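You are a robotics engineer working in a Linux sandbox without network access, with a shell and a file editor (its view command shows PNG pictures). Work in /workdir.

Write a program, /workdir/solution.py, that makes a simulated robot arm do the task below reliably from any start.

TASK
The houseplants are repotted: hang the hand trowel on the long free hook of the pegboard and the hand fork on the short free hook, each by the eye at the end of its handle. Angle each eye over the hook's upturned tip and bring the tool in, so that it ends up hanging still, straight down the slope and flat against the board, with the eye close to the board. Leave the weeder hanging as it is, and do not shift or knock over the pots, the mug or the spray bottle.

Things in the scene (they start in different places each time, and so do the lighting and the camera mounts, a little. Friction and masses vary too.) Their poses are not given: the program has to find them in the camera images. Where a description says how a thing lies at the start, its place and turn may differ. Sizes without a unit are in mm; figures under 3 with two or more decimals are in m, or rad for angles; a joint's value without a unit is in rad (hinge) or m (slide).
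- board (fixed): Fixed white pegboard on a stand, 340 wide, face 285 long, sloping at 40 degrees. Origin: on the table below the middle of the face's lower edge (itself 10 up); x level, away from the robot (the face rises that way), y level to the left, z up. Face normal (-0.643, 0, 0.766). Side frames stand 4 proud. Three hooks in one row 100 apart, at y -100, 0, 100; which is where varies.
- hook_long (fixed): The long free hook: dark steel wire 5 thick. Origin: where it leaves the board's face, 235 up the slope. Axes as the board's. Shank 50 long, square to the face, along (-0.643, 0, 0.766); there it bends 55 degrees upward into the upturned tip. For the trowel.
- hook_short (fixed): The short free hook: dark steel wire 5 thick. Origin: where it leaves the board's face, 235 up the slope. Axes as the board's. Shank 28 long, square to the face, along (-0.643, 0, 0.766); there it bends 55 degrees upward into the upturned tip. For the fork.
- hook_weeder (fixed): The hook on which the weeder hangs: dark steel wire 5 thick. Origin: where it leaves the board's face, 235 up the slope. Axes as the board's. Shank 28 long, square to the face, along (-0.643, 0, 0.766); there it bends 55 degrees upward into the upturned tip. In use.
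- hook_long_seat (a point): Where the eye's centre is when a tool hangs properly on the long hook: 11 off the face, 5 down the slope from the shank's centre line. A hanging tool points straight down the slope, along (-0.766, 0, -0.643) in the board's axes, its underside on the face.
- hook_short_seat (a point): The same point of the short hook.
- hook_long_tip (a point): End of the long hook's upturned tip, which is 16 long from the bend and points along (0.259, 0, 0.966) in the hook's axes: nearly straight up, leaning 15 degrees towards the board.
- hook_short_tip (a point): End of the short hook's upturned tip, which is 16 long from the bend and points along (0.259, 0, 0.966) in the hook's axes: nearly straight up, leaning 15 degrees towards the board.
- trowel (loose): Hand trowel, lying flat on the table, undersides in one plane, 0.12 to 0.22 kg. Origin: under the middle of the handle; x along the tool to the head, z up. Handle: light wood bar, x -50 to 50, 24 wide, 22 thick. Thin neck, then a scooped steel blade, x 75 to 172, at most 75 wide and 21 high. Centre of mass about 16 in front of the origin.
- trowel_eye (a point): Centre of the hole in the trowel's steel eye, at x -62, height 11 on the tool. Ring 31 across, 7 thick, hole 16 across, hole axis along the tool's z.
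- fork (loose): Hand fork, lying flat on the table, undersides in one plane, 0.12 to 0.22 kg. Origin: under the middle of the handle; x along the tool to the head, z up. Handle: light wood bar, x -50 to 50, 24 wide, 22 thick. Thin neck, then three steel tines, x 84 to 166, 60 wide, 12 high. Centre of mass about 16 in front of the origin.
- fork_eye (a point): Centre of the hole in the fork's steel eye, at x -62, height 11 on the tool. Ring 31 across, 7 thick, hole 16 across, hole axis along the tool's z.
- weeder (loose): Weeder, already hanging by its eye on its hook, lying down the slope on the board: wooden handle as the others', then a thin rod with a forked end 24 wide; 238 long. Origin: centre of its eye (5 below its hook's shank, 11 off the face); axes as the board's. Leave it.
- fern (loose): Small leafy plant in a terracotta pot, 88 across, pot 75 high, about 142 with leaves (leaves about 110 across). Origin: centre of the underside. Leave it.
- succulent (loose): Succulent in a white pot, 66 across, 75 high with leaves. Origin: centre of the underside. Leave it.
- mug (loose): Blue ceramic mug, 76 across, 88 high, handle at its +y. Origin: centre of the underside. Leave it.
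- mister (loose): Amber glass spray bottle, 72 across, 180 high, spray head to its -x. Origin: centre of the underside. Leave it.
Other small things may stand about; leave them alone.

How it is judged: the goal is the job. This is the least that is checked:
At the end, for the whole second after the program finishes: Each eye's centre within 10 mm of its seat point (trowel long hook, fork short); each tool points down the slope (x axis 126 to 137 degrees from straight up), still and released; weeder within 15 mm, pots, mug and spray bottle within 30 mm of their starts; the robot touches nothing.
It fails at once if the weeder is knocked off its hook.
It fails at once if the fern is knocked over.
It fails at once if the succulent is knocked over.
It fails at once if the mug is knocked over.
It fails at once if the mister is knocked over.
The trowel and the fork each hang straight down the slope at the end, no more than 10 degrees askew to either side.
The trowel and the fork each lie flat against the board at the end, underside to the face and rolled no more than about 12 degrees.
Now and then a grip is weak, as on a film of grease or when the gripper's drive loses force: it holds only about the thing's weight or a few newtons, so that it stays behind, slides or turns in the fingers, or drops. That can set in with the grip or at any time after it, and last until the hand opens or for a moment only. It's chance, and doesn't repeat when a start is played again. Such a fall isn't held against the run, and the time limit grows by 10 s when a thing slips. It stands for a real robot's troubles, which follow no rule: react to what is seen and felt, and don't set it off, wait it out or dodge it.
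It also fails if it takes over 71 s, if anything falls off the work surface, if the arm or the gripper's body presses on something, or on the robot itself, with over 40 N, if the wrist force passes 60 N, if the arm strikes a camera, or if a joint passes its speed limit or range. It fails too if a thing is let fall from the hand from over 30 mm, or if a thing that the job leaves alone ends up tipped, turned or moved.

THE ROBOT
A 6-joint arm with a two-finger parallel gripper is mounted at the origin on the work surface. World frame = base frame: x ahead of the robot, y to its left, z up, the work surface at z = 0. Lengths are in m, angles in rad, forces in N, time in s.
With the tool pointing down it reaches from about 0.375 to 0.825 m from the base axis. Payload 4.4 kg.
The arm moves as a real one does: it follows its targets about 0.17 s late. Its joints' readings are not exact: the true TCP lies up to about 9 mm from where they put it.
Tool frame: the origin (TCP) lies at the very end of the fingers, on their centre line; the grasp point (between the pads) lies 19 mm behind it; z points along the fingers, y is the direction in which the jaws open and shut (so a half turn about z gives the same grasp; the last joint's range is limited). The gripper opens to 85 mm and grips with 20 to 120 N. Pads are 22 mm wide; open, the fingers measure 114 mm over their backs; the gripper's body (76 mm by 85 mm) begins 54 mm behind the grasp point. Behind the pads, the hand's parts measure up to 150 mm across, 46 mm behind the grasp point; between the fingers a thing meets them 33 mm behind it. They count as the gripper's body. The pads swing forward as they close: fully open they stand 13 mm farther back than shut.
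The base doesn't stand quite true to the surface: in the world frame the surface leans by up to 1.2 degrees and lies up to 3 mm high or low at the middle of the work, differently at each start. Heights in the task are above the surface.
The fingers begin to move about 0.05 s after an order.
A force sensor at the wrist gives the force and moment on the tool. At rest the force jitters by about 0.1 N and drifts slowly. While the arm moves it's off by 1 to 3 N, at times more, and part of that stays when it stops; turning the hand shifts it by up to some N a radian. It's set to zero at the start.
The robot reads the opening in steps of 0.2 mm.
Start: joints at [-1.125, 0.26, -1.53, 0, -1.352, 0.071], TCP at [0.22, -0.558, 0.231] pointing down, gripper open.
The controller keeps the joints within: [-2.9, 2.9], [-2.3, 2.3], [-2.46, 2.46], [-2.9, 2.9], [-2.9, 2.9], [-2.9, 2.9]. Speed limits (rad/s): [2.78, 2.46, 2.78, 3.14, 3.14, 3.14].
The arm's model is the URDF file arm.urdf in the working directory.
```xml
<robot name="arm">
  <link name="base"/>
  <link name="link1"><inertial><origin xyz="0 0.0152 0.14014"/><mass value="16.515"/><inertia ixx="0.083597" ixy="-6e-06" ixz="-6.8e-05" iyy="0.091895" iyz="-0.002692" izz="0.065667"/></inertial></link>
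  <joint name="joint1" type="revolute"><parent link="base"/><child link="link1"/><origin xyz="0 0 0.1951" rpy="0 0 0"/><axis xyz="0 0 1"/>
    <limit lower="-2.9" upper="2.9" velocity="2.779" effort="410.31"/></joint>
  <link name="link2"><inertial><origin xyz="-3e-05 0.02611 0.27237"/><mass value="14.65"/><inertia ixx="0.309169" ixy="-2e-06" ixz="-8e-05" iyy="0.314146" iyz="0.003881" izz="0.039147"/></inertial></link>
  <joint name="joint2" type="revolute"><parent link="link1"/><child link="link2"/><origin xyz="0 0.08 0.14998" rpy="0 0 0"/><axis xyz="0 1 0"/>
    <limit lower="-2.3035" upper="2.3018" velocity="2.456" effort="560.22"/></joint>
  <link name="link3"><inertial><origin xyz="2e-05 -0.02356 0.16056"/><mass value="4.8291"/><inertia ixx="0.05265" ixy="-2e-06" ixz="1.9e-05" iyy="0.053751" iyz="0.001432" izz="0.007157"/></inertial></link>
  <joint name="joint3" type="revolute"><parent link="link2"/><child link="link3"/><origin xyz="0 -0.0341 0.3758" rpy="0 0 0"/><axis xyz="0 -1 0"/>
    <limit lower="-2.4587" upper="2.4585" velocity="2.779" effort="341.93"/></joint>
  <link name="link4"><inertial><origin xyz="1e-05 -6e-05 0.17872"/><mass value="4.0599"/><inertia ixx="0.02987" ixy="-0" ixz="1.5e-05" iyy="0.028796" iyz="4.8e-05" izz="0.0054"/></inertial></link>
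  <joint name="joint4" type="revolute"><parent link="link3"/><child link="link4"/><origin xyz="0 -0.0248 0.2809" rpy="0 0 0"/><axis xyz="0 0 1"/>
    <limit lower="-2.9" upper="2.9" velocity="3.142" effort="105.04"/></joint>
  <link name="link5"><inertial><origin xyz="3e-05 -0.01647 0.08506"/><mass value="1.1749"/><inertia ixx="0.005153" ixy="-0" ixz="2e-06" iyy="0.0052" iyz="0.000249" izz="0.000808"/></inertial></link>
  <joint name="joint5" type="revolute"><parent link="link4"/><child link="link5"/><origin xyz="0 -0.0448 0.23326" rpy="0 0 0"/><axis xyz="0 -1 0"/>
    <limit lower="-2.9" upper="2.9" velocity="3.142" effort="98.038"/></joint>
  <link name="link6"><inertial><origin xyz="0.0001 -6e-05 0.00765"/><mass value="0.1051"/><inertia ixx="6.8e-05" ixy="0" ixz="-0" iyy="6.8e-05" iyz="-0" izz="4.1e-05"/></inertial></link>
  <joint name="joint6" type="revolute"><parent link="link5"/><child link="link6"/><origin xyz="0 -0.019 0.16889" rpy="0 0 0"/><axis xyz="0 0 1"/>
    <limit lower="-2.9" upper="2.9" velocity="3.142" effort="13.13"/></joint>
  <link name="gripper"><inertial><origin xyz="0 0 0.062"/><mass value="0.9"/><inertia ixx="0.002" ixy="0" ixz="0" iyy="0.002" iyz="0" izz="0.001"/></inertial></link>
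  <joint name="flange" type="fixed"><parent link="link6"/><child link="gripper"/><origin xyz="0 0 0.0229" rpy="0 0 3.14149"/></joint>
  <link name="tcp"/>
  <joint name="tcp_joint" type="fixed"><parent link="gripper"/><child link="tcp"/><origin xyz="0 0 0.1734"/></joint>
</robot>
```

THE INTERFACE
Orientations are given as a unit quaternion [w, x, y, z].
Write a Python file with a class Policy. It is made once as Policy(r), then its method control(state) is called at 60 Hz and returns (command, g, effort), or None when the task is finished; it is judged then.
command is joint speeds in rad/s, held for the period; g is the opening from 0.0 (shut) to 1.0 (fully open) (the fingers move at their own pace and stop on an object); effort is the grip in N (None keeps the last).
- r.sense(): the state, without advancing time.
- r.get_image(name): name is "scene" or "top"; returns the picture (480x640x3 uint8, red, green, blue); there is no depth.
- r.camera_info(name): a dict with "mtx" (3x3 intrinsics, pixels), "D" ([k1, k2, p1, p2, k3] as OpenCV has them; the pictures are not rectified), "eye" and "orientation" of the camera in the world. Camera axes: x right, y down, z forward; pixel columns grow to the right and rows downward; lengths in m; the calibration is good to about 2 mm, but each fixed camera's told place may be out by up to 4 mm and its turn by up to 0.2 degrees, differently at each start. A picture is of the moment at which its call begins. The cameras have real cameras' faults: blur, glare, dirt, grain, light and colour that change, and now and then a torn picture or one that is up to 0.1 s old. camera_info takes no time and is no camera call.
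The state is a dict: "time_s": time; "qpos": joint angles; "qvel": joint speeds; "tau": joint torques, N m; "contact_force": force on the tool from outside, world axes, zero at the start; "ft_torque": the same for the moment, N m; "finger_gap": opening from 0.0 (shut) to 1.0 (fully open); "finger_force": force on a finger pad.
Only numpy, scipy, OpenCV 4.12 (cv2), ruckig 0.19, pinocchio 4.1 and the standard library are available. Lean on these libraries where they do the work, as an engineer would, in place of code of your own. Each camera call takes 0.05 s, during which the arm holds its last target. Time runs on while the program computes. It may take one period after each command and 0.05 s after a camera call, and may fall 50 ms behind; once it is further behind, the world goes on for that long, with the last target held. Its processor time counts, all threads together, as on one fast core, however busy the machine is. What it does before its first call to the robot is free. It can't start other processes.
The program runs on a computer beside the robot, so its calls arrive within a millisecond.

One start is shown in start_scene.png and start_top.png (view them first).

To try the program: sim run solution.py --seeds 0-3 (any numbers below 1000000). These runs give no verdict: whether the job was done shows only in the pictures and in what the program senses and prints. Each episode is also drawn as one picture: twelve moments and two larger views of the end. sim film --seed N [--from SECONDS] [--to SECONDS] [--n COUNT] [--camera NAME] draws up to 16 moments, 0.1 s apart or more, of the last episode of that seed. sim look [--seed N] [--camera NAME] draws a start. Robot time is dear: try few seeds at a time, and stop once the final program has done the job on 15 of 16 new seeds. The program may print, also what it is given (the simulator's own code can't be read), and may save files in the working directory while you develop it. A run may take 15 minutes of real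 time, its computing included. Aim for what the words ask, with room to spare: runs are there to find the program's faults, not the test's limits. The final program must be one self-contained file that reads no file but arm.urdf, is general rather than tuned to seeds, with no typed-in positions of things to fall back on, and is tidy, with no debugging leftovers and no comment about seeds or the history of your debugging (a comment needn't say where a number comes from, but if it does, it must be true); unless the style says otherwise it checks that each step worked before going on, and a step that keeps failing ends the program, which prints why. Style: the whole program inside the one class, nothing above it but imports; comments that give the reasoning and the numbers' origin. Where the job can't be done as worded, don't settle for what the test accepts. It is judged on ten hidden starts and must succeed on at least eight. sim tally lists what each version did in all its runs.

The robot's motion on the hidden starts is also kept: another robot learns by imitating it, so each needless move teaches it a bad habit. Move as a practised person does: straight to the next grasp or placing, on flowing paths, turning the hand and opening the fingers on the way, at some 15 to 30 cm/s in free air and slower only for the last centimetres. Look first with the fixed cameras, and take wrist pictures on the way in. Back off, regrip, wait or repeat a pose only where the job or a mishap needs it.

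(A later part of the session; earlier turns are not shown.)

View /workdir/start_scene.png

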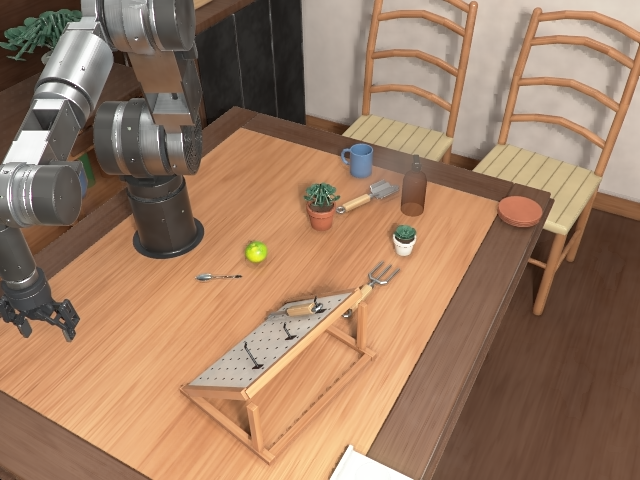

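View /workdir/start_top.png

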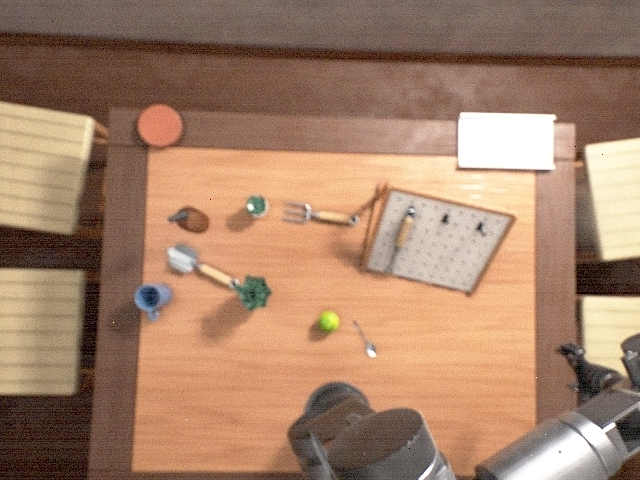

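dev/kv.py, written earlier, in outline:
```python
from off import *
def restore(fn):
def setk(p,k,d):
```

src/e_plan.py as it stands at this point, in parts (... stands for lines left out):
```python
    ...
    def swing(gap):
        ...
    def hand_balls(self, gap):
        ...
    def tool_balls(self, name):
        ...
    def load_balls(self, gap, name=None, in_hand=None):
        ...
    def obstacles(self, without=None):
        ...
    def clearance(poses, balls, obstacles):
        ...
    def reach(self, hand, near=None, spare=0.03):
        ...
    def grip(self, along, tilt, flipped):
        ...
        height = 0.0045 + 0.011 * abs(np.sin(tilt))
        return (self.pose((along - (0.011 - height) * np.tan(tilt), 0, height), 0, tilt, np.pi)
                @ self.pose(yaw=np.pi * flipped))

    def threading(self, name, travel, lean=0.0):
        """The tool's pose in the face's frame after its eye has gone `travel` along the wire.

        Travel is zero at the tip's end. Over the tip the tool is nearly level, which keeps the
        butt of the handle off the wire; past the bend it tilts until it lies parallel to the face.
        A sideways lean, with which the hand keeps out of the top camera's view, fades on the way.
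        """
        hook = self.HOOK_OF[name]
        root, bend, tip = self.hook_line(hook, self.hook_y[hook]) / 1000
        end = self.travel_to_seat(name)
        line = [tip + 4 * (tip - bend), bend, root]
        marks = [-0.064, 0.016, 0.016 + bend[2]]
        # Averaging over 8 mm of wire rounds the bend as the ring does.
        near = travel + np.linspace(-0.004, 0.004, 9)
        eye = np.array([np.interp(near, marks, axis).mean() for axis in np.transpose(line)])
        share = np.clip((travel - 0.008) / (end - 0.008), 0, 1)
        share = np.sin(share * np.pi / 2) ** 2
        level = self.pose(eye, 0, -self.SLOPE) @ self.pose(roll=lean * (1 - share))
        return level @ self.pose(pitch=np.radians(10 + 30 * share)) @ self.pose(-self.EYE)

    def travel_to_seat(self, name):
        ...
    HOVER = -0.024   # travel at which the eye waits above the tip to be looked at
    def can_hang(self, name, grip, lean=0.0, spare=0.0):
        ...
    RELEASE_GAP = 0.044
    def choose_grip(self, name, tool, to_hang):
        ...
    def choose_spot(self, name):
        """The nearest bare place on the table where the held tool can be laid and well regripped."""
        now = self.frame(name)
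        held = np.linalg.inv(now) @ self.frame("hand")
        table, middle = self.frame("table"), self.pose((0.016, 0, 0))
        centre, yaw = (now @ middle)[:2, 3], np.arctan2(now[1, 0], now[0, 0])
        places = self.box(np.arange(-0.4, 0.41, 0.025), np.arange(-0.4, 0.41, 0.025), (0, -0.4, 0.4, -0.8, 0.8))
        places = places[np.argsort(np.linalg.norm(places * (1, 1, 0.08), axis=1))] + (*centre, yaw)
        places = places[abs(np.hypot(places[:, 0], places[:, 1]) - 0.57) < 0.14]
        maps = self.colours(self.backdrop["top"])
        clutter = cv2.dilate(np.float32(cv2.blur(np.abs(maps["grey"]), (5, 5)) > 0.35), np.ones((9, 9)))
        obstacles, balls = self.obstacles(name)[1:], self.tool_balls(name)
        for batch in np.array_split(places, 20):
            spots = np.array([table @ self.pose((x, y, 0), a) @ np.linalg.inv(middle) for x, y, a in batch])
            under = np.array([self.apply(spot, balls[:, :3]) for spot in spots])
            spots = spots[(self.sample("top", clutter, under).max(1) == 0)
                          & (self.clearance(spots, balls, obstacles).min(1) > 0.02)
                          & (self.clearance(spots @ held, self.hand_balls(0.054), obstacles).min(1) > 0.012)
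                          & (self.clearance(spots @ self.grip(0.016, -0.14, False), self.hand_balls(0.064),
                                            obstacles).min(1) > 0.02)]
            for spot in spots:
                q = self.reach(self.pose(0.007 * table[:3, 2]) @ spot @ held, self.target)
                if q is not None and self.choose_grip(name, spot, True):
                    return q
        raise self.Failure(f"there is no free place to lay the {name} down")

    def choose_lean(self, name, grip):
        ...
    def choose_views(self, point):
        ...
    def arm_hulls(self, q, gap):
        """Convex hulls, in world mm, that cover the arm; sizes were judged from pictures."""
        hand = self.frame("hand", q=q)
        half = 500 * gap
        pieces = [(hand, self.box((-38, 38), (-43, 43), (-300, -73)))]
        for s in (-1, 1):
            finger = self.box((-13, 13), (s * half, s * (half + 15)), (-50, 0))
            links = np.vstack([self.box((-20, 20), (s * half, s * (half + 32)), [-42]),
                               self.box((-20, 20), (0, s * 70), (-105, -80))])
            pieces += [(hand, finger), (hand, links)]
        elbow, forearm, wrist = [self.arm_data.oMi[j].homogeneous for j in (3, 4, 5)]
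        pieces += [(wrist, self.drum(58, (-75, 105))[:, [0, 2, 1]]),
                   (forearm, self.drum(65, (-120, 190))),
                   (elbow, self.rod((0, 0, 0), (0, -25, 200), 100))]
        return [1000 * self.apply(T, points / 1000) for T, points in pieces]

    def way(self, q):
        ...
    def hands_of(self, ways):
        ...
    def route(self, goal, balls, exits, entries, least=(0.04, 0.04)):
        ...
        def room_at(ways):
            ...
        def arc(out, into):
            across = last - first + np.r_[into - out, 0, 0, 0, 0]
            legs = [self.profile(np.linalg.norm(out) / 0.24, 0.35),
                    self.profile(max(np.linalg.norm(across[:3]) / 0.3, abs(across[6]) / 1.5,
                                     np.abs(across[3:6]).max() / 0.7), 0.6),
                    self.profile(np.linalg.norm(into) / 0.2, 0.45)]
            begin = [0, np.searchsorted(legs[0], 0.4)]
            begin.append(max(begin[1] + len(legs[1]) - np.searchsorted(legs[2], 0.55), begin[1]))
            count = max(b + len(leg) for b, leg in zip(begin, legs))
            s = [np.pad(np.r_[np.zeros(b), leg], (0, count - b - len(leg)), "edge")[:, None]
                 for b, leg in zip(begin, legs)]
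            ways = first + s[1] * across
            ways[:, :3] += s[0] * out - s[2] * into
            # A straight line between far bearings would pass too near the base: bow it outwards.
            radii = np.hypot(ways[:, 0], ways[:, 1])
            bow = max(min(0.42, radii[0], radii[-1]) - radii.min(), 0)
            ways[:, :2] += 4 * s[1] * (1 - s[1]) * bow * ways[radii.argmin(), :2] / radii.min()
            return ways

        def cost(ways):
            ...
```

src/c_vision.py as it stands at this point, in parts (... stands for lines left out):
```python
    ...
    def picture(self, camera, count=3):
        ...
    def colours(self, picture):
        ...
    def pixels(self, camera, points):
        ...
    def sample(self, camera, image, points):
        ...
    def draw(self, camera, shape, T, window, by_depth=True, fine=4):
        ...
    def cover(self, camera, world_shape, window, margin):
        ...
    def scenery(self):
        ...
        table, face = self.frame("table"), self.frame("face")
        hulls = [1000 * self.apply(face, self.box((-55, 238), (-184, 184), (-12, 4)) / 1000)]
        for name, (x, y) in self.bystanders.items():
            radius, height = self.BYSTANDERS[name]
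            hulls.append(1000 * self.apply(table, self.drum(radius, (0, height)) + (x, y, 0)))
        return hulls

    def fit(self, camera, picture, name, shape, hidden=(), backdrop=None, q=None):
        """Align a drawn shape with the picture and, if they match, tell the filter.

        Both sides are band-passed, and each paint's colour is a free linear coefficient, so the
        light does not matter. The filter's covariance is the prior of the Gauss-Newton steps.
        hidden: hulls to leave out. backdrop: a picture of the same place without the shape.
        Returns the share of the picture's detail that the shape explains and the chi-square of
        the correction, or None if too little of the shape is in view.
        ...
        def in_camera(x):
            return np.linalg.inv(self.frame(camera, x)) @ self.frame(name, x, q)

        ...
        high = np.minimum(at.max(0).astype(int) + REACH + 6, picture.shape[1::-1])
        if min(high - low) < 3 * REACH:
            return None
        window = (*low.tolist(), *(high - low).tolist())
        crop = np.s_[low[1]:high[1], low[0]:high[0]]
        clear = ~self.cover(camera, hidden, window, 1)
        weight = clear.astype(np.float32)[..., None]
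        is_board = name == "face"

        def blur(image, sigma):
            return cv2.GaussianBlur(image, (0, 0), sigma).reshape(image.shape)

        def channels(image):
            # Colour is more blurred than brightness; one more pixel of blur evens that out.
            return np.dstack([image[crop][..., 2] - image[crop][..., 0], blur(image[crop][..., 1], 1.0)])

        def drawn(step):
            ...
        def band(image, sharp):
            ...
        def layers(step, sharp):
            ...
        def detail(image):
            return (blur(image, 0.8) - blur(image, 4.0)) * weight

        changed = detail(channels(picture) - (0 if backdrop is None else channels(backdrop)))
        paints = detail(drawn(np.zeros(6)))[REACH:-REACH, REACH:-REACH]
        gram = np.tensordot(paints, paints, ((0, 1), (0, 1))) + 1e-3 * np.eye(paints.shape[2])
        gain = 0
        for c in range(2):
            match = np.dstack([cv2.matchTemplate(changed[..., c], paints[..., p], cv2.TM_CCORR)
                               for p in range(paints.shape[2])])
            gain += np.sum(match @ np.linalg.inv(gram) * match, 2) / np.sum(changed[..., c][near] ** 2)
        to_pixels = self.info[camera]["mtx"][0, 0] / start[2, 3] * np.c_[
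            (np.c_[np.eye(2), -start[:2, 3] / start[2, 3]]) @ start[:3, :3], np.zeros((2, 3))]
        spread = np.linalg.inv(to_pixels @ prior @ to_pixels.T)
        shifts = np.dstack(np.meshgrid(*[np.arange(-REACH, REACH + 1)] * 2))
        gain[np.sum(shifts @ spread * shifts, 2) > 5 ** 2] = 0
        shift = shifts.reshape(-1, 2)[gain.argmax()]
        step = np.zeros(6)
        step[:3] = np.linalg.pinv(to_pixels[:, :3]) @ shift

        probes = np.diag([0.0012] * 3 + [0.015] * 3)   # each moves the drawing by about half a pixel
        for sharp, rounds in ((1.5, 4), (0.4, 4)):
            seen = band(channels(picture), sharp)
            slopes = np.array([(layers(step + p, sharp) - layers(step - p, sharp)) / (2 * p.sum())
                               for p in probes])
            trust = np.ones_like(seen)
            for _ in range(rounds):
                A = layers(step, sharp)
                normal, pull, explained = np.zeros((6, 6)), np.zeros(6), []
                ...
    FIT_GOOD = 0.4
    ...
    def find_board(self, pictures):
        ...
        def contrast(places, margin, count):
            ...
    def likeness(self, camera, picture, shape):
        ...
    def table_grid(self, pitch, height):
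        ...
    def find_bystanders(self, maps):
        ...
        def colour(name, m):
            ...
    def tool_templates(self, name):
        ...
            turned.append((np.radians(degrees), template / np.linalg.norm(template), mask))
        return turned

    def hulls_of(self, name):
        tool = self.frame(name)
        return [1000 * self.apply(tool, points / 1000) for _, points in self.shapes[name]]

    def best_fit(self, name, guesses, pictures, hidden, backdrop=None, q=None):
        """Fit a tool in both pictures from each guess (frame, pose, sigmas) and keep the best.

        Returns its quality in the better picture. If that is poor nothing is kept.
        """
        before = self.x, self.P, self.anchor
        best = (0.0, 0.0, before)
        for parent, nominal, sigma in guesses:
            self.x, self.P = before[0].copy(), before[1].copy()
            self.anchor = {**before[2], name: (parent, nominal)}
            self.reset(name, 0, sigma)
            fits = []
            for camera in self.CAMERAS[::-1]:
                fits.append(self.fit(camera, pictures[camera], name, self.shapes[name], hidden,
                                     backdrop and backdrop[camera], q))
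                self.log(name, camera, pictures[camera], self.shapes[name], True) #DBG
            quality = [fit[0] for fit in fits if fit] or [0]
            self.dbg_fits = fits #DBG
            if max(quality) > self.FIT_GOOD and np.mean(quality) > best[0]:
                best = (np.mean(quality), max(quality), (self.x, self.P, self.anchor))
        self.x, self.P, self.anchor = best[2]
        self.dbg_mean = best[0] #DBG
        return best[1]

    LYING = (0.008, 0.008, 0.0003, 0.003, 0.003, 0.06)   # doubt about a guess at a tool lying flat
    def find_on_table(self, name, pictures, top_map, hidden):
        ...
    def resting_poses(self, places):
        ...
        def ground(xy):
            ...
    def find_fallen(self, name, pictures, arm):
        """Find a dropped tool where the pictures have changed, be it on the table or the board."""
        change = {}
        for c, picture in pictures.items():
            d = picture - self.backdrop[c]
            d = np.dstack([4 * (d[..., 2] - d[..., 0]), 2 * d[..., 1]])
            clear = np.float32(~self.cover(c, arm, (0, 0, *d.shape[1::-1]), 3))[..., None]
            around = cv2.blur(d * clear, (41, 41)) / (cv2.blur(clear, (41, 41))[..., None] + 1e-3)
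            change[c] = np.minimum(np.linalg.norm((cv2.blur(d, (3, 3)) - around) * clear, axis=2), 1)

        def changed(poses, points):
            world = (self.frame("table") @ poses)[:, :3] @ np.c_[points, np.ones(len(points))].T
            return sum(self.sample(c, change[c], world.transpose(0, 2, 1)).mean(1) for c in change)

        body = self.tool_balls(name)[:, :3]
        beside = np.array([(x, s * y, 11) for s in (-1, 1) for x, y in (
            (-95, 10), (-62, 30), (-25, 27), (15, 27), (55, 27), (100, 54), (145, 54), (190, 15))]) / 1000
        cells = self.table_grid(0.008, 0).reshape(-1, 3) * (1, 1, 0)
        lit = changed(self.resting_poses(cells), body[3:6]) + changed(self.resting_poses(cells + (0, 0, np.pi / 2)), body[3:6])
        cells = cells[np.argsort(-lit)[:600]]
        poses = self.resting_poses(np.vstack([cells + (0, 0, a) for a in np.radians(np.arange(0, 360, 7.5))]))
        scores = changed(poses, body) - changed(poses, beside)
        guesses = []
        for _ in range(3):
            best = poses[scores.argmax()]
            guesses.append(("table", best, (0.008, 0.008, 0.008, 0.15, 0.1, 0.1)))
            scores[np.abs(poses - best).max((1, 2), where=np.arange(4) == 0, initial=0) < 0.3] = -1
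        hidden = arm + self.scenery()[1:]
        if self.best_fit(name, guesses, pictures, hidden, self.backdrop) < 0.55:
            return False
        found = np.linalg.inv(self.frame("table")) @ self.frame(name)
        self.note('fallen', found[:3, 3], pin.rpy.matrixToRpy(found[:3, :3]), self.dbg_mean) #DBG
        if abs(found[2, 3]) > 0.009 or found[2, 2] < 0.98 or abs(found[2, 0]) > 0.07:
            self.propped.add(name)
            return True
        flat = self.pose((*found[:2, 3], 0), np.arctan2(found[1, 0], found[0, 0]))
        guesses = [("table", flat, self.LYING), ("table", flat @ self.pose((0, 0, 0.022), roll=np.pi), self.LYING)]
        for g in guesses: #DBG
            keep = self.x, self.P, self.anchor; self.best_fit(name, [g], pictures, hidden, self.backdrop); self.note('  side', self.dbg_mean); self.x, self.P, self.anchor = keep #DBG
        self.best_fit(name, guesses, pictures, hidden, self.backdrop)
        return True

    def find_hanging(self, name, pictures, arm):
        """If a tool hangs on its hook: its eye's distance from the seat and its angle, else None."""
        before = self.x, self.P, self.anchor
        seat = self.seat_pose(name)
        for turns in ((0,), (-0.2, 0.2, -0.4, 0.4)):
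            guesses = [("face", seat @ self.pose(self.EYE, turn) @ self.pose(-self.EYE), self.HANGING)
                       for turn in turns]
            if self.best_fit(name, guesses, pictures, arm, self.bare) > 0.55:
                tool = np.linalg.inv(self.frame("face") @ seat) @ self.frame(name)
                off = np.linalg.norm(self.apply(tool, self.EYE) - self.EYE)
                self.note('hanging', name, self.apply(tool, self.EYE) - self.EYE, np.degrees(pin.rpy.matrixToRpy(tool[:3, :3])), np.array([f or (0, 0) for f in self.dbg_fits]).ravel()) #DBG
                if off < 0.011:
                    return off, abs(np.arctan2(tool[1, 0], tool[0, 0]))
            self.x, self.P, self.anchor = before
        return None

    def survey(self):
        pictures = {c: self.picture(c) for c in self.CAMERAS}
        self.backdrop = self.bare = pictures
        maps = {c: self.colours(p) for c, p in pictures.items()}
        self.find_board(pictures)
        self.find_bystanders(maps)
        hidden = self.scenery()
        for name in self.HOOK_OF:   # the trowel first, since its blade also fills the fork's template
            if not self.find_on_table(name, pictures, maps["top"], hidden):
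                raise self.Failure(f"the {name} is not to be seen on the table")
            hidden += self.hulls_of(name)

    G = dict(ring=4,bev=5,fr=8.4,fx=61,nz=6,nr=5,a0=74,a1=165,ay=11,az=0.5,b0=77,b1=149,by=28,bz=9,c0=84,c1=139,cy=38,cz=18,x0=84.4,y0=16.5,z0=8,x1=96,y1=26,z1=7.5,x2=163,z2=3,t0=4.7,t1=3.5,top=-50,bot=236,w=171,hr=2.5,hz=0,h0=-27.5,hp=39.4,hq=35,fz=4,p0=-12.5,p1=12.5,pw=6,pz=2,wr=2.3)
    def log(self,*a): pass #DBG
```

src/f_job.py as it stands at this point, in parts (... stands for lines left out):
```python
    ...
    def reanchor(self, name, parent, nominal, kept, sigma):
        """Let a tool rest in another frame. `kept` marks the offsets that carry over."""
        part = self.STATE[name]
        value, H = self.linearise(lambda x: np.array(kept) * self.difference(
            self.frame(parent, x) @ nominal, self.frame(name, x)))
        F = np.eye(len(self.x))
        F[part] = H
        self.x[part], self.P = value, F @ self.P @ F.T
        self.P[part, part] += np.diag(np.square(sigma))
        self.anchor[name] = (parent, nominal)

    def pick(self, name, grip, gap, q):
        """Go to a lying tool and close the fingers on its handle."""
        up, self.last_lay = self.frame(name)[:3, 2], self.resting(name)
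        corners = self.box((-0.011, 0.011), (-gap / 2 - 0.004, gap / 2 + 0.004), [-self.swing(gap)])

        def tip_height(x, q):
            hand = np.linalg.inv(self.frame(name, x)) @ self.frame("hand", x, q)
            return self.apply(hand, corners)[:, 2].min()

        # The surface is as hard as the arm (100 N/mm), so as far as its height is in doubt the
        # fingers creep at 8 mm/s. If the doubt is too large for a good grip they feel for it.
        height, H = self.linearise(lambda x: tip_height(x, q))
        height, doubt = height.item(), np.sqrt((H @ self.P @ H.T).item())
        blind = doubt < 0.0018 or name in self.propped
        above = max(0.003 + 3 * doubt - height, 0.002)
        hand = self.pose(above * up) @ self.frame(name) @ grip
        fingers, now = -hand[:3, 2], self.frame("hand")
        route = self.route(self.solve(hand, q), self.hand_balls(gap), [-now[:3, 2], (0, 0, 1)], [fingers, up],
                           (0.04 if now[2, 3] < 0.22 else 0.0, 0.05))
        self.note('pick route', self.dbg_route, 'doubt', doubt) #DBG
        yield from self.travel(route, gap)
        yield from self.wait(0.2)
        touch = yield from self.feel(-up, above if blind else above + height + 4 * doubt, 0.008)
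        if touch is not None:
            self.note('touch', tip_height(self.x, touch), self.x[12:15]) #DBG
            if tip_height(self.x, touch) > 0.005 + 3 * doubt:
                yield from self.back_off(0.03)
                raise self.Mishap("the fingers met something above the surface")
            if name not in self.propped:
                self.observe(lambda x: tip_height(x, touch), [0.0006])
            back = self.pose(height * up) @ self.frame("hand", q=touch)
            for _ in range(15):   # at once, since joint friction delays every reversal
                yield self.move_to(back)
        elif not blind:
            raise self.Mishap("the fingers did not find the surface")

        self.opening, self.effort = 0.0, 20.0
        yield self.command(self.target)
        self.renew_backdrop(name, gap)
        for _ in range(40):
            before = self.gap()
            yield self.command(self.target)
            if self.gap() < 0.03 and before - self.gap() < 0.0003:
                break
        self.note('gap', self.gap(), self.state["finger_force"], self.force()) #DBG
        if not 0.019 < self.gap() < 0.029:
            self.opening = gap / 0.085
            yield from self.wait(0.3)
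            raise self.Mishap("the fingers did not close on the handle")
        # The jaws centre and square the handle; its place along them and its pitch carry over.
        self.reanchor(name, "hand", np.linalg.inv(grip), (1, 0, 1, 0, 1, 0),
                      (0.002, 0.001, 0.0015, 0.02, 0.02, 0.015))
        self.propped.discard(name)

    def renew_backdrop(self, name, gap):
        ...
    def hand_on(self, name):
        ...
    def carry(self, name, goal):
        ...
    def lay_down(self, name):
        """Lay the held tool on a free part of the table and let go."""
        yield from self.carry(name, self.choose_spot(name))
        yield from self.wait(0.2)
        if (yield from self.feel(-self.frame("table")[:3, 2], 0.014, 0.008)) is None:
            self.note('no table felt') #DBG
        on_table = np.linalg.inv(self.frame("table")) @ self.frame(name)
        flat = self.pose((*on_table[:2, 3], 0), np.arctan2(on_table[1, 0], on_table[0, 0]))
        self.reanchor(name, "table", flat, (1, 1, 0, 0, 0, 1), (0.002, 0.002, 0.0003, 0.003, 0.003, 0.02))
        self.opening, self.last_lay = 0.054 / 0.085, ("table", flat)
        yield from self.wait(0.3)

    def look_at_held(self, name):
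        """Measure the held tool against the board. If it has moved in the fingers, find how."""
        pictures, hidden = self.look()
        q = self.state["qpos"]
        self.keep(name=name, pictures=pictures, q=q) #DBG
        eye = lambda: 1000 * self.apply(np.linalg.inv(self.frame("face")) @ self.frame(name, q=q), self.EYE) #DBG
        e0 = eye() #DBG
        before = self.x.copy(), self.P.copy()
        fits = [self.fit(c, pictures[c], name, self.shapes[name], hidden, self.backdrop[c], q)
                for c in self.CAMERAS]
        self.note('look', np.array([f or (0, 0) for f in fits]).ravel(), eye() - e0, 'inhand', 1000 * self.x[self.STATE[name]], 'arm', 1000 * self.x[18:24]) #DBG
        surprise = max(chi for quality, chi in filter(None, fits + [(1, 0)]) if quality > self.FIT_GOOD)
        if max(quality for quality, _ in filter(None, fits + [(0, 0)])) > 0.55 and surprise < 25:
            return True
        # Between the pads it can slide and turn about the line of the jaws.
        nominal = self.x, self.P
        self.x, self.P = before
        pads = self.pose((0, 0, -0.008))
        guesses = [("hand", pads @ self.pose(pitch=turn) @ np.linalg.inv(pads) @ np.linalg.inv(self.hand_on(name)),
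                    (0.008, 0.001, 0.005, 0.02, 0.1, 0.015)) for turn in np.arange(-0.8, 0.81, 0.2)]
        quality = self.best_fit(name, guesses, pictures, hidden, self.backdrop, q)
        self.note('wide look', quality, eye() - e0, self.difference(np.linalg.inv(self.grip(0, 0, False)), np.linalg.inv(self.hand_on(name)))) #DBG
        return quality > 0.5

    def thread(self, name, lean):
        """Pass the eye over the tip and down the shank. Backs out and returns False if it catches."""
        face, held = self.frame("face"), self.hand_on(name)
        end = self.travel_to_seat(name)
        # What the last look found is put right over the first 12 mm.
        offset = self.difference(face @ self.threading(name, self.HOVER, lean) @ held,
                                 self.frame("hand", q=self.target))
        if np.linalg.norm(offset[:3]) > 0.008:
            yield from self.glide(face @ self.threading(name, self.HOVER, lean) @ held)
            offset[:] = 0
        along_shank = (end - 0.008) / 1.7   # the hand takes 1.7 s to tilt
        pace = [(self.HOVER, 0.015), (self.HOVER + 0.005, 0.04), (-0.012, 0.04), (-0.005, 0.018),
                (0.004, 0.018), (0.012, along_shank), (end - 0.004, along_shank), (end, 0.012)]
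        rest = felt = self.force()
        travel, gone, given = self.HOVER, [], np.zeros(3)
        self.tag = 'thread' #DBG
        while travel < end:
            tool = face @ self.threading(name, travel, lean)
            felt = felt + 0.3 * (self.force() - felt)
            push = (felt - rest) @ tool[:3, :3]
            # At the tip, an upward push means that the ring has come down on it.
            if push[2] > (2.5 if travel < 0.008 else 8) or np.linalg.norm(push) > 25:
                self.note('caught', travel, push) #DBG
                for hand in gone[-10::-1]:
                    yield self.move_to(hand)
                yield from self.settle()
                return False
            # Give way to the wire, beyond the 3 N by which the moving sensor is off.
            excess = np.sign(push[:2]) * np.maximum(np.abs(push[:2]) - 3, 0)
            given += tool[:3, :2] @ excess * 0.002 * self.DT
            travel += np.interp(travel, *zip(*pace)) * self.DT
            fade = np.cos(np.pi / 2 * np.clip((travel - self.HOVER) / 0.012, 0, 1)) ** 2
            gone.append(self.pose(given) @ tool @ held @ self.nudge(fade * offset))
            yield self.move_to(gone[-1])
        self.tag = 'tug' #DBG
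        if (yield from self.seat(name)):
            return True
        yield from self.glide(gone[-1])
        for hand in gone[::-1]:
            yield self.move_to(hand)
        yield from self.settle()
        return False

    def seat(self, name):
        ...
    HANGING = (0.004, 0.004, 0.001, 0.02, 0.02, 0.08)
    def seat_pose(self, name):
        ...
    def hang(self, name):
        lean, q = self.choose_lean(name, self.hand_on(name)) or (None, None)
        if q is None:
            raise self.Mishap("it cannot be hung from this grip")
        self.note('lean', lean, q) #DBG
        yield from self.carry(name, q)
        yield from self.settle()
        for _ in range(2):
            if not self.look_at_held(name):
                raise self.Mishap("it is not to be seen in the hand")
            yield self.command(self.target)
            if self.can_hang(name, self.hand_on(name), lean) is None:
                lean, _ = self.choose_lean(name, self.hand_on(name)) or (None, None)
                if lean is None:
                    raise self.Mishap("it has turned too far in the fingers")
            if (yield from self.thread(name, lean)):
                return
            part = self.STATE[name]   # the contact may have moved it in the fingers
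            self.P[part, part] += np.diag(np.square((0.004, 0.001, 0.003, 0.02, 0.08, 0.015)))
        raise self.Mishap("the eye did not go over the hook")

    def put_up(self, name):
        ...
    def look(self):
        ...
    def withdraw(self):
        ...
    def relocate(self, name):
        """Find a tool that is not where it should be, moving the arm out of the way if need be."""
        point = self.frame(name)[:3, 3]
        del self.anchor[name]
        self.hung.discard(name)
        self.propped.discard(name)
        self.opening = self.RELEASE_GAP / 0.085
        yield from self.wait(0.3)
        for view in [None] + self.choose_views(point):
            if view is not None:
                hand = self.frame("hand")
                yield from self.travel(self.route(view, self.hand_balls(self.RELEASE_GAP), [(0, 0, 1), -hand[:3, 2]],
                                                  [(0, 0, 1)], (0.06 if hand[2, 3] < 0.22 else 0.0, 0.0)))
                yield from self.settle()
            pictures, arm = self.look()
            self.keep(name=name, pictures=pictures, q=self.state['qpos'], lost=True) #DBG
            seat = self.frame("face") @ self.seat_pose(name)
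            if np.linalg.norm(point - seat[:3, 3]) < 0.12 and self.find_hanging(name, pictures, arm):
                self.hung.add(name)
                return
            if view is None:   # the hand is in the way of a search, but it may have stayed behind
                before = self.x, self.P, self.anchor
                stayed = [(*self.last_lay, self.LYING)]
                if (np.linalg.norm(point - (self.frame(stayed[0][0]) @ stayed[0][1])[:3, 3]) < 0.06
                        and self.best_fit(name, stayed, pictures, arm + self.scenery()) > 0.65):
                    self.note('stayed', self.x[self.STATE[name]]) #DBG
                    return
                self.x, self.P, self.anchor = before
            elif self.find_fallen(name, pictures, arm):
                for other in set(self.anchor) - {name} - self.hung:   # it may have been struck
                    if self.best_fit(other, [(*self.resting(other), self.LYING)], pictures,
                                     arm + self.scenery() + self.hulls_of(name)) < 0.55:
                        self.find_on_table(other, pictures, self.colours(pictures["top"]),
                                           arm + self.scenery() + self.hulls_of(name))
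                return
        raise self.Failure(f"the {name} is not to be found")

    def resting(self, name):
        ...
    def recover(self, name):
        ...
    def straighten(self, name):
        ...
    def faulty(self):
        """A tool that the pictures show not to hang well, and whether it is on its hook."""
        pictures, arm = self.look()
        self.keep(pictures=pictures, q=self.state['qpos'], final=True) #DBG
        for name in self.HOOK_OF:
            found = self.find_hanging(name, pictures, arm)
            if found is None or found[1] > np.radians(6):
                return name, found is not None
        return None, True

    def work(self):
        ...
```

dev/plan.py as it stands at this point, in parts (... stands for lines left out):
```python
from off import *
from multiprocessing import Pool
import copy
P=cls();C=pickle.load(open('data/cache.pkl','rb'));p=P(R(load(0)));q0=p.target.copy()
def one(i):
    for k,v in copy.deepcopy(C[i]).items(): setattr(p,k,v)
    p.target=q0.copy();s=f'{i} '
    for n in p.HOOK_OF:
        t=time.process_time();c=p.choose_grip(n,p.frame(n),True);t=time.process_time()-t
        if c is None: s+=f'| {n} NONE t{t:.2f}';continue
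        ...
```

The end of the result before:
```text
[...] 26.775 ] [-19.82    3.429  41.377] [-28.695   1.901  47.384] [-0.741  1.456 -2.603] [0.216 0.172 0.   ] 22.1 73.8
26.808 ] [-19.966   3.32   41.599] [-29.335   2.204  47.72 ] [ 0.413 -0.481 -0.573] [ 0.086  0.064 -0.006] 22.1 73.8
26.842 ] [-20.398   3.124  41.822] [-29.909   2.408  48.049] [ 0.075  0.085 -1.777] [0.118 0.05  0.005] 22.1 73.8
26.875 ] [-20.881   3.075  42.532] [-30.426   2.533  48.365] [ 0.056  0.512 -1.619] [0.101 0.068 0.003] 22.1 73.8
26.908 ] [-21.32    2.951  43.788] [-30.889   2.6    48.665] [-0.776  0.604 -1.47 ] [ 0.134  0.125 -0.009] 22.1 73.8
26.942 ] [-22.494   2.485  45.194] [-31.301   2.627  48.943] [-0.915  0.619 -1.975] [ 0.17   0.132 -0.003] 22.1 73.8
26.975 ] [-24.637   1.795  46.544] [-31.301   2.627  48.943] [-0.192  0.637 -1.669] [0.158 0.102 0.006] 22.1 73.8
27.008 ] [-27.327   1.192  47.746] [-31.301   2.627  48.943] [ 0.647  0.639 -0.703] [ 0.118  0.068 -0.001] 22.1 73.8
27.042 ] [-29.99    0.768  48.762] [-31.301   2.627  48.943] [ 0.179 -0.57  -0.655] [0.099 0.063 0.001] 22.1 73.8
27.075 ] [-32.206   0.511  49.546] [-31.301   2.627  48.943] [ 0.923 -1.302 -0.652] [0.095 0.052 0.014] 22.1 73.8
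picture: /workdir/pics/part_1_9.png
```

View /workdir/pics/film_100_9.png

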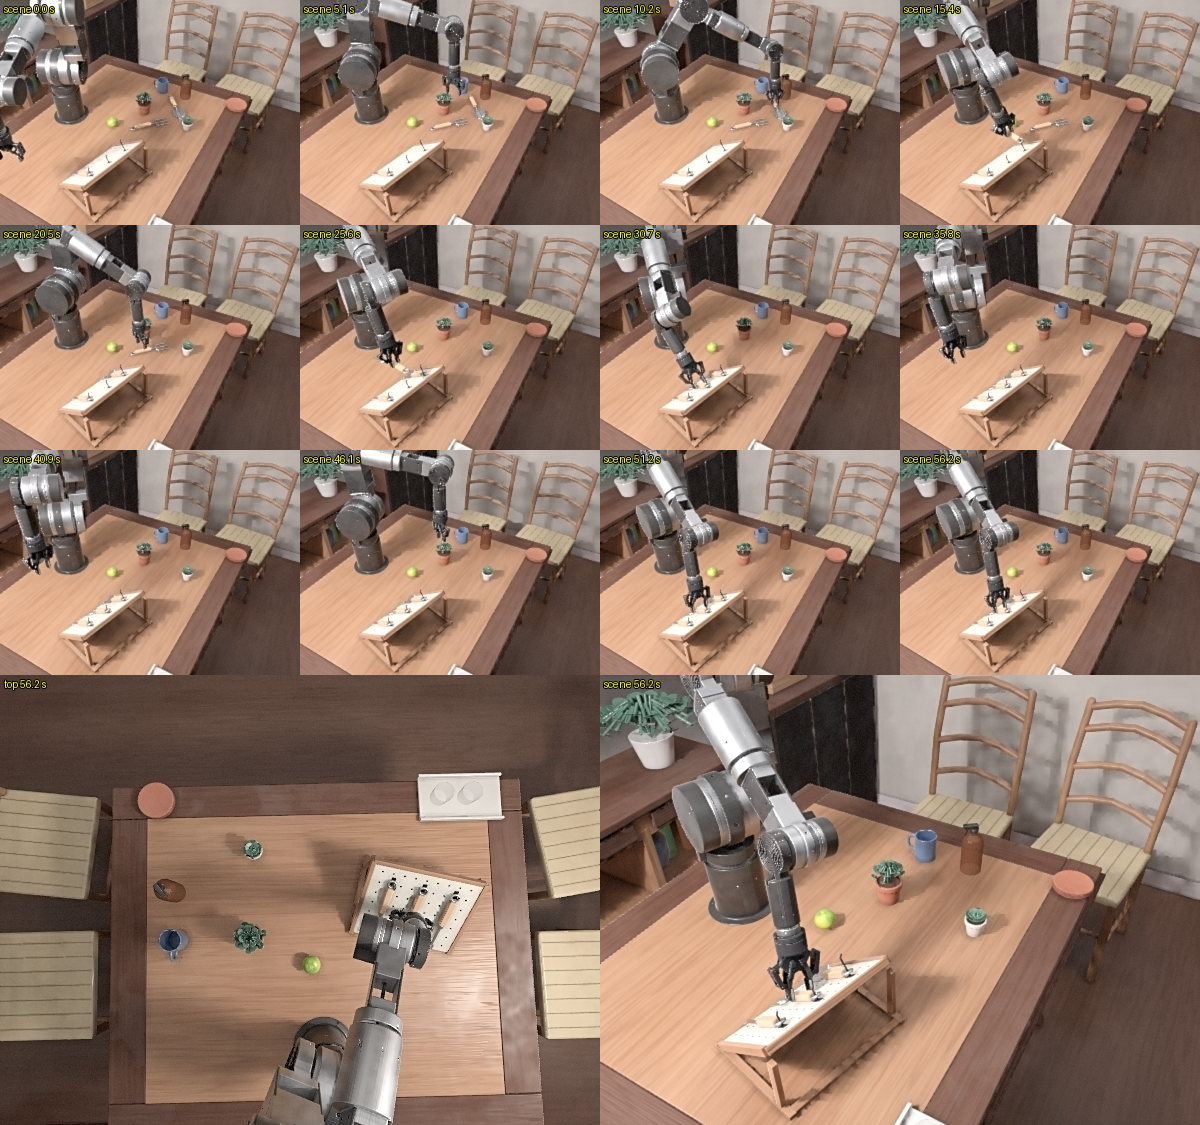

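```bash
cd /workdir; python3 - <<'E'
s=open('src/e_plan.py').read()
s=s.replace("self.drum(58, (-75, 105))","self.drum(55, (-102, 60))")
s=s.replace('''        line = [tip + 4 * (tip - bend), bend, root]
        marks = [-0.064, 0.016, 0.016 + bend[2]]
''','''        upright = np.array([-np.sin(self.SLOPE), 0, np.cos(self.SLOPE)])
        line = [tip + 0.05 * upright, tip, bend, root]
        marks = [-0.05, 0, 0.016, 0.016 + bend[2]]
''').replace("np.radians(10 + 30 * share)","np.radians(5 + 35 * share)").replace("(travel - 0.008) / (end - 0.008), 0, 1)","(travel - 0.006) / (end - 0.006), 0, 1)")
s=s.replace("Travel is zero at the tip's end. Over the tip","Travel is zero at the tip's end, and the eye comes to it from straight above. There")
s=s.replace('''            ways[:, :3] += s[0] * out - s[2] * into
''','''            # Joint friction can make a slanting start dip, so the first 15 mm go straight up.
            veer = s[0] * np.tanh((s[0] * np.linalg.norm(out) / 0.015) ** 2)
            ways[:, :3] += np.hstack([veer, veer, s[0]]) / (veer[-1, 0] or 1, veer[-1, 0] or 1, 1) * out - s[2] * into
''')
s=s.replace("self.pose(0.007 * table[:3, 2])","self.pose(0.009 * table[:3, 2])")
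open('src/e_plan.py','w').write(s)

s=open('src/c_vision.py').read()
s=s.replace("backdrop=None, q=None):\n        \"\"\"Align","backdrop=None):\n        \"\"\"Align").replace("self.frame(name, x, q)","self.frame(name, x)")
s=s.replace("hidden, backdrop=None, q=None):","hidden, backdrop=None):").replace("backdrop and backdrop[camera], q))","backdrop and backdrop[camera]))")
s=s.replace('''        is_board = name == "face"
''','''        is_board = name == "face"
        # A tool on the white face is swamped by its own shadow, which greyness does not see.
        used = 1 if not is_board and self.anchor[name][0] == "face" else 2
''').replace("for c in range(2):","for c in range(used):")
a=s.index("    def find_hanging(");b=s.index("    def survey(")
s=s[:a]+'''    def find_hanging(self, name, pictures, arm):
        """The angle by which a tool hangs askew, or None if it is not seen on its hook."""
        before = self.x, self.P, self.anchor
        seat, face = self.seat_pose(name), self.frame("face")
        y = self.hook_y[self.HOOK_OF[name]]
        neighbours = [1000 * self.apply(face, self.box((-10, 130), (other - 14, other + 14), (0, 22)) / 1000)
                      for other in self.hook_y.values() if other != y]
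        for turns in ((0,), (-0.2, 0.2, -0.4, 0.4)):
            guesses = [("face", seat @ self.pose(self.EYE, turn) @ self.pose(-self.EYE), self.HANGING)
                       for turn in turns]
            quality = self.best_fit(name, guesses, pictures, arm + neighbours, self.bare)
            if quality > 0.5:
                tool = np.linalg.inv(self.frame("face") @ seat) @ self.frame(name)
                off = np.linalg.norm(self.apply(tool, self.EYE) - self.EYE)
                self.note('hanging', name, 1000 * (self.apply(tool, self.EYE) - self.EYE), np.degrees(pin.rpy.matrixToRpy(tool[:3, :3]))[2], np.array([f or (0, 0) for f in self.dbg_fits]).ravel()) #DBG
                if off < 0.014:
                    return abs(np.arctan2(tool[1, 0], tool[0, 0]))
            self.x, self.P, self.anchor = before
        return None

'''+s[b:]
open('src/c_vision.py','w').write(s)

s=open('src/f_job.py').read()
s=s.replace("hidden, self.backdrop[c], q)","hidden, self.backdrop[c])").replace("hidden, self.backdrop, q)","hidden, self.backdrop)").replace('''        q = self.state["qpos"]
''','''        q = self.state["qpos"] #DBG
''')
s=s.replace("if found is None or found[1] > np.radians(6):","if found is None or found > np.radians(7):")
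s=s.replace('''        yield from self.wait(0.2)
        if (yield from self.feel(-self.frame("table")[:3, 2], 0.014, 0.008)) is None:
            self.note('no table felt') #DBG
''','''        # The route ends 9 mm up. In a light grip the handle gives if it meets the table early.
        self.effort = 20.0
        yield from self.wait(0.2)
        yield from self.feel(-self.frame("table")[:3, 2], 0.005, 0.01)
''')
s=s.replace("above = max(0.003 + 3 * doubt - height, 0.002)","above = max(0.003 + 3 * doubt - height, 0.003)").replace("above if blind else","above - 0.001 if blind else")
s=s.replace('''        self.propped.discard(name)

    def renew''','''        self.x[self.STATE[name]][2] -= 0.0015   # it is seen to sit this much lower, on average
        self.propped.discard(name)

    def renew''')
a=s.index("    def thread(");b=s.index("        self.tag = 'tug'")
s=s[:a]+'''    def thread(self, name, lean, aim):
        """Pass the eye over the tip, down the shank and into its seat, off the wire's line by `aim`.

        Returns None when the tool hangs. Otherwise it backs out and returns a better aim.
        """
        face, held = self.frame("face"), self.hand_on(name)
        end = self.travel_to_seat(name)
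        hover = self.pose(aim) @ face @ self.threading(name, self.HOVER, lean) @ held
        # What the last look found is put right over the first 6 mm, or beforehand if it is much.
        if np.linalg.norm(self.difference(hover, self.frame("hand", q=self.target))[:3]) > 0.01:
            yield from self.glide(hover)
        offset = self.difference(hover, self.frame("hand", q=self.target))
        along_shank = (end - 0.006) / 1.8   # the hand takes 1.8 s to tilt
        pace = [(self.HOVER, 0.012), (self.HOVER + 0.003, 0.022), (0.004, 0.022),
                (0.01, along_shank), (end - 0.004, along_shank), (end, 0.012)]
        rest = felt = self.force()
        travel, patience, gone, given = self.HOVER, 1.0, [], aim.copy()
        self.tag = 'thread' #DBG
        while travel < end:
            tool = self.pose(given) @ face @ self.threading(name, travel, lean)
            behind = self.apply(self.frame(name), self.EYE) - self.apply(tool, self.EYE)
            felt = felt + 0.3 * (self.force() - felt)
            push = (felt - rest) @ tool[:3, :3]
            # At the tip, an upward push means that the tool has come down on it.
            if push[2] > (2.5 if travel < 0.006 else 8) or np.linalg.norm(push) > 25:
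                self.note('caught', travel, push, behind) #DBG
                for hand in gone[-10::-1]:
                    yield self.move_to(hand)
                yield from self.settle()
                # Well above the ring only the handle's butt can meet the tip. The ring's round
                # section pushes towards the better place.
                away = np.array([1.0, 0]) if behind[2] - travel > 0.01 else push[:2]
                return aim + 0.003 * tool[:3, :2] @ away / max(np.linalg.norm(away), 1.0)
            # Give way to the wire, beyond the 3 N by which the moving sensor is off.
            excess = np.sign(push[:2]) * np.maximum(np.abs(push[:2]) - 3, 0)
            given += tool[:3, :2] @ excess * 0.002 * self.DT
            # The butt passes the tip 15 mm before the eye does; by then the arm must be on line.
            if -0.017 < travel < -0.008 and np.linalg.norm(behind[:2]) > 0.002 and patience > 0:
                patience -= self.DT
            else:
                travel += np.interp(travel, *zip(*pace)) * self.DT
            fade = np.cos(np.pi / 2 * np.clip((travel - self.HOVER) / 0.006, 0, 1)) ** 2
            gone.append(tool @ held @ self.nudge(fade * offset))
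            yield self.move_to(gone[-1])
        self.note('waited', 1 - patience) #DBG
'''+s[b:]
s=s.replace('''        if (yield from self.seat(name)):
            return True
''','''        if (yield from self.seat(name)):
            return None
''').replace('''        yield from self.settle()
        return False

    def seat''','''        yield from self.settle()
        return aim

    def seat''')
s=s.replace('''        for _ in range(2):
            if not self.look_at_held''','''        aim = np.zeros(3)
        for _ in range(3):
            if not self.look_at_held''').replace('''            if (yield from self.thread(name, lean)):
                return''','''            aim = yield from self.thread(name, lean, aim)
            if aim is None:
                return''').replace("(0.004, 0.001, 0.003, 0.02, 0.08, 0.015)","(0.001, 0.0005, 0.001, 0.01, 0.04, 0.01)")
open('src/f_job.py','w').write(s)
s=open('src/z_dbg.py').read()
s=s.replace("        import copy\n","        if len(self.kept) > 6: return\n")
open('src/z_dbg.py','w').write(s)
E
cat > dev/fin.py <<'E'
from kv import *
import glob
for f in sorted(glob.glob('data/run_*')):
    try:d,p=restore(f)
    except Exception: continue
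    for k in d['kept']:
        if k.get('final'):
            pics=setk(p,k,d);print(f)
            for n in p.HOOK_OF:
                if p.find_hanging(n,pics,p.arm_hulls(k['q'],.044)) is None: print('   NONE',n,p.dbg_fits)
E
export OMP_NUM_THREADS=1 OPENBLAS_NUM_THREADS=1; python3 dev/fin.py; python3 dev/kv.py 41484:1 41518:1 47156:1
```

View /workdir/pics/z.png

```text
data/run_41484.pkl
hanging trowel [ 1.443 -2.665  0.902] -2.41703073527431 [0.524 2.87  0.385 1.188]
hanging fork [ 5.631 -3.298 -0.364] -0.9076776609557192 [0.687 3.106 0.78  3.107]
data/run_41518.pkl
hanging trowel [ 1.078 -9.562  0.235] 0.13773600237879247 [0.688 8.968 0.561 4.252]
hanging fork [ 0.582 -5.603 -0.183] 0.9088780933925567 [0.596 3.052 0.774 3.423]
data/run_41949.pkl
hanging trowel [ 1.748 -0.382 -1.005] -2.060191029510271 [0.814 2.406 0.806 8.755]
hanging fork [ 3.583 -3.697 -0.623] 0.11631607295610177 [0.874 2.326 0.876 3.316]
data/run_43193.pkl
hanging trowel [-0.435 -2.635 -1.25 ] 0.6225366561455173 [0.736 1.503 0.822 2.623]
hanging fork [ 1.422 -4.656 -1.197] 0.6980884477080608 [0.794 1.715 0.819 3.395]
data/run_43420.pkl
hanging trowel [-1.825 -1.654 -0.781] 0.4131134036532763 [0.896 0.637 0.623 2.046]
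hanging fork [-2.795  0.624 -0.271] -0.3529791114078097 [0.391 0.271 0.768 3.881]
data/run_45041.pkl
hanging trowel [ 0.072 -1.272 -2.108] -0.00019272369513861356 [0.875 1.121 0.759 3.06 ]
hanging fork [-0.14  -0.024 -0.174] -0.39557226910991017 [0.914 2.313 0.699 2.861]
data/run_45649.pkl
hanging trowel [-0.107 -0.539 -0.818] -0.08772135085224447 [0.841 1.465 0.776 0.934]
hanging fork [-1.285 -1.084 -0.636] 0.2211076534642966 [0.848 1.414 0.785 1.564]
data/run_46727.pkl
hanging trowel [-1.9   -3.252 -1.543] 0.8824195218871702 [0.799 1.215 0.799 5.093]
hanging fork [ 1.574 -3.257 -0.591] -0.04340136953652186 [0.776 1.041 0.783 1.024]
data/run_47156.pkl
hanging trowel [-3.965 -3.031 -0.792] -1.8447948496628042 [0.845 3.25  0.697 0.715]
hanging fork [-4.073 -0.804  0.011] -1.0709614846209061 [0.399 0.828 0.812 4.111]
look [0.71  3.385 0.    0.   ] [ 1.377  2.692 -1.891] inhand [ -0.408   0.53   -2.142  -3.768 -21.399  -9.719] arm [-5.227 -9.856  4.843 -1.062 -2.741  0.387]
look [0.678 0.548 0.853 7.465] [-0.306 -1.266 -0.329] inhand [ 0.657 -0.188 -1.517 17.666 -8.566  7.186] arm [ 1.059 -4.214  2.505 -0.186 -0.311 -0.47 ]
look [0.798 7.353 0.882 4.944] [ 2.069 -0.754 -1.171] inhand [ 0.172  0.168 -2.674  5.099 10.749  4.151] arm [ 0.994 -6.858  5.62  -0.973  0.756 -0.683]
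```

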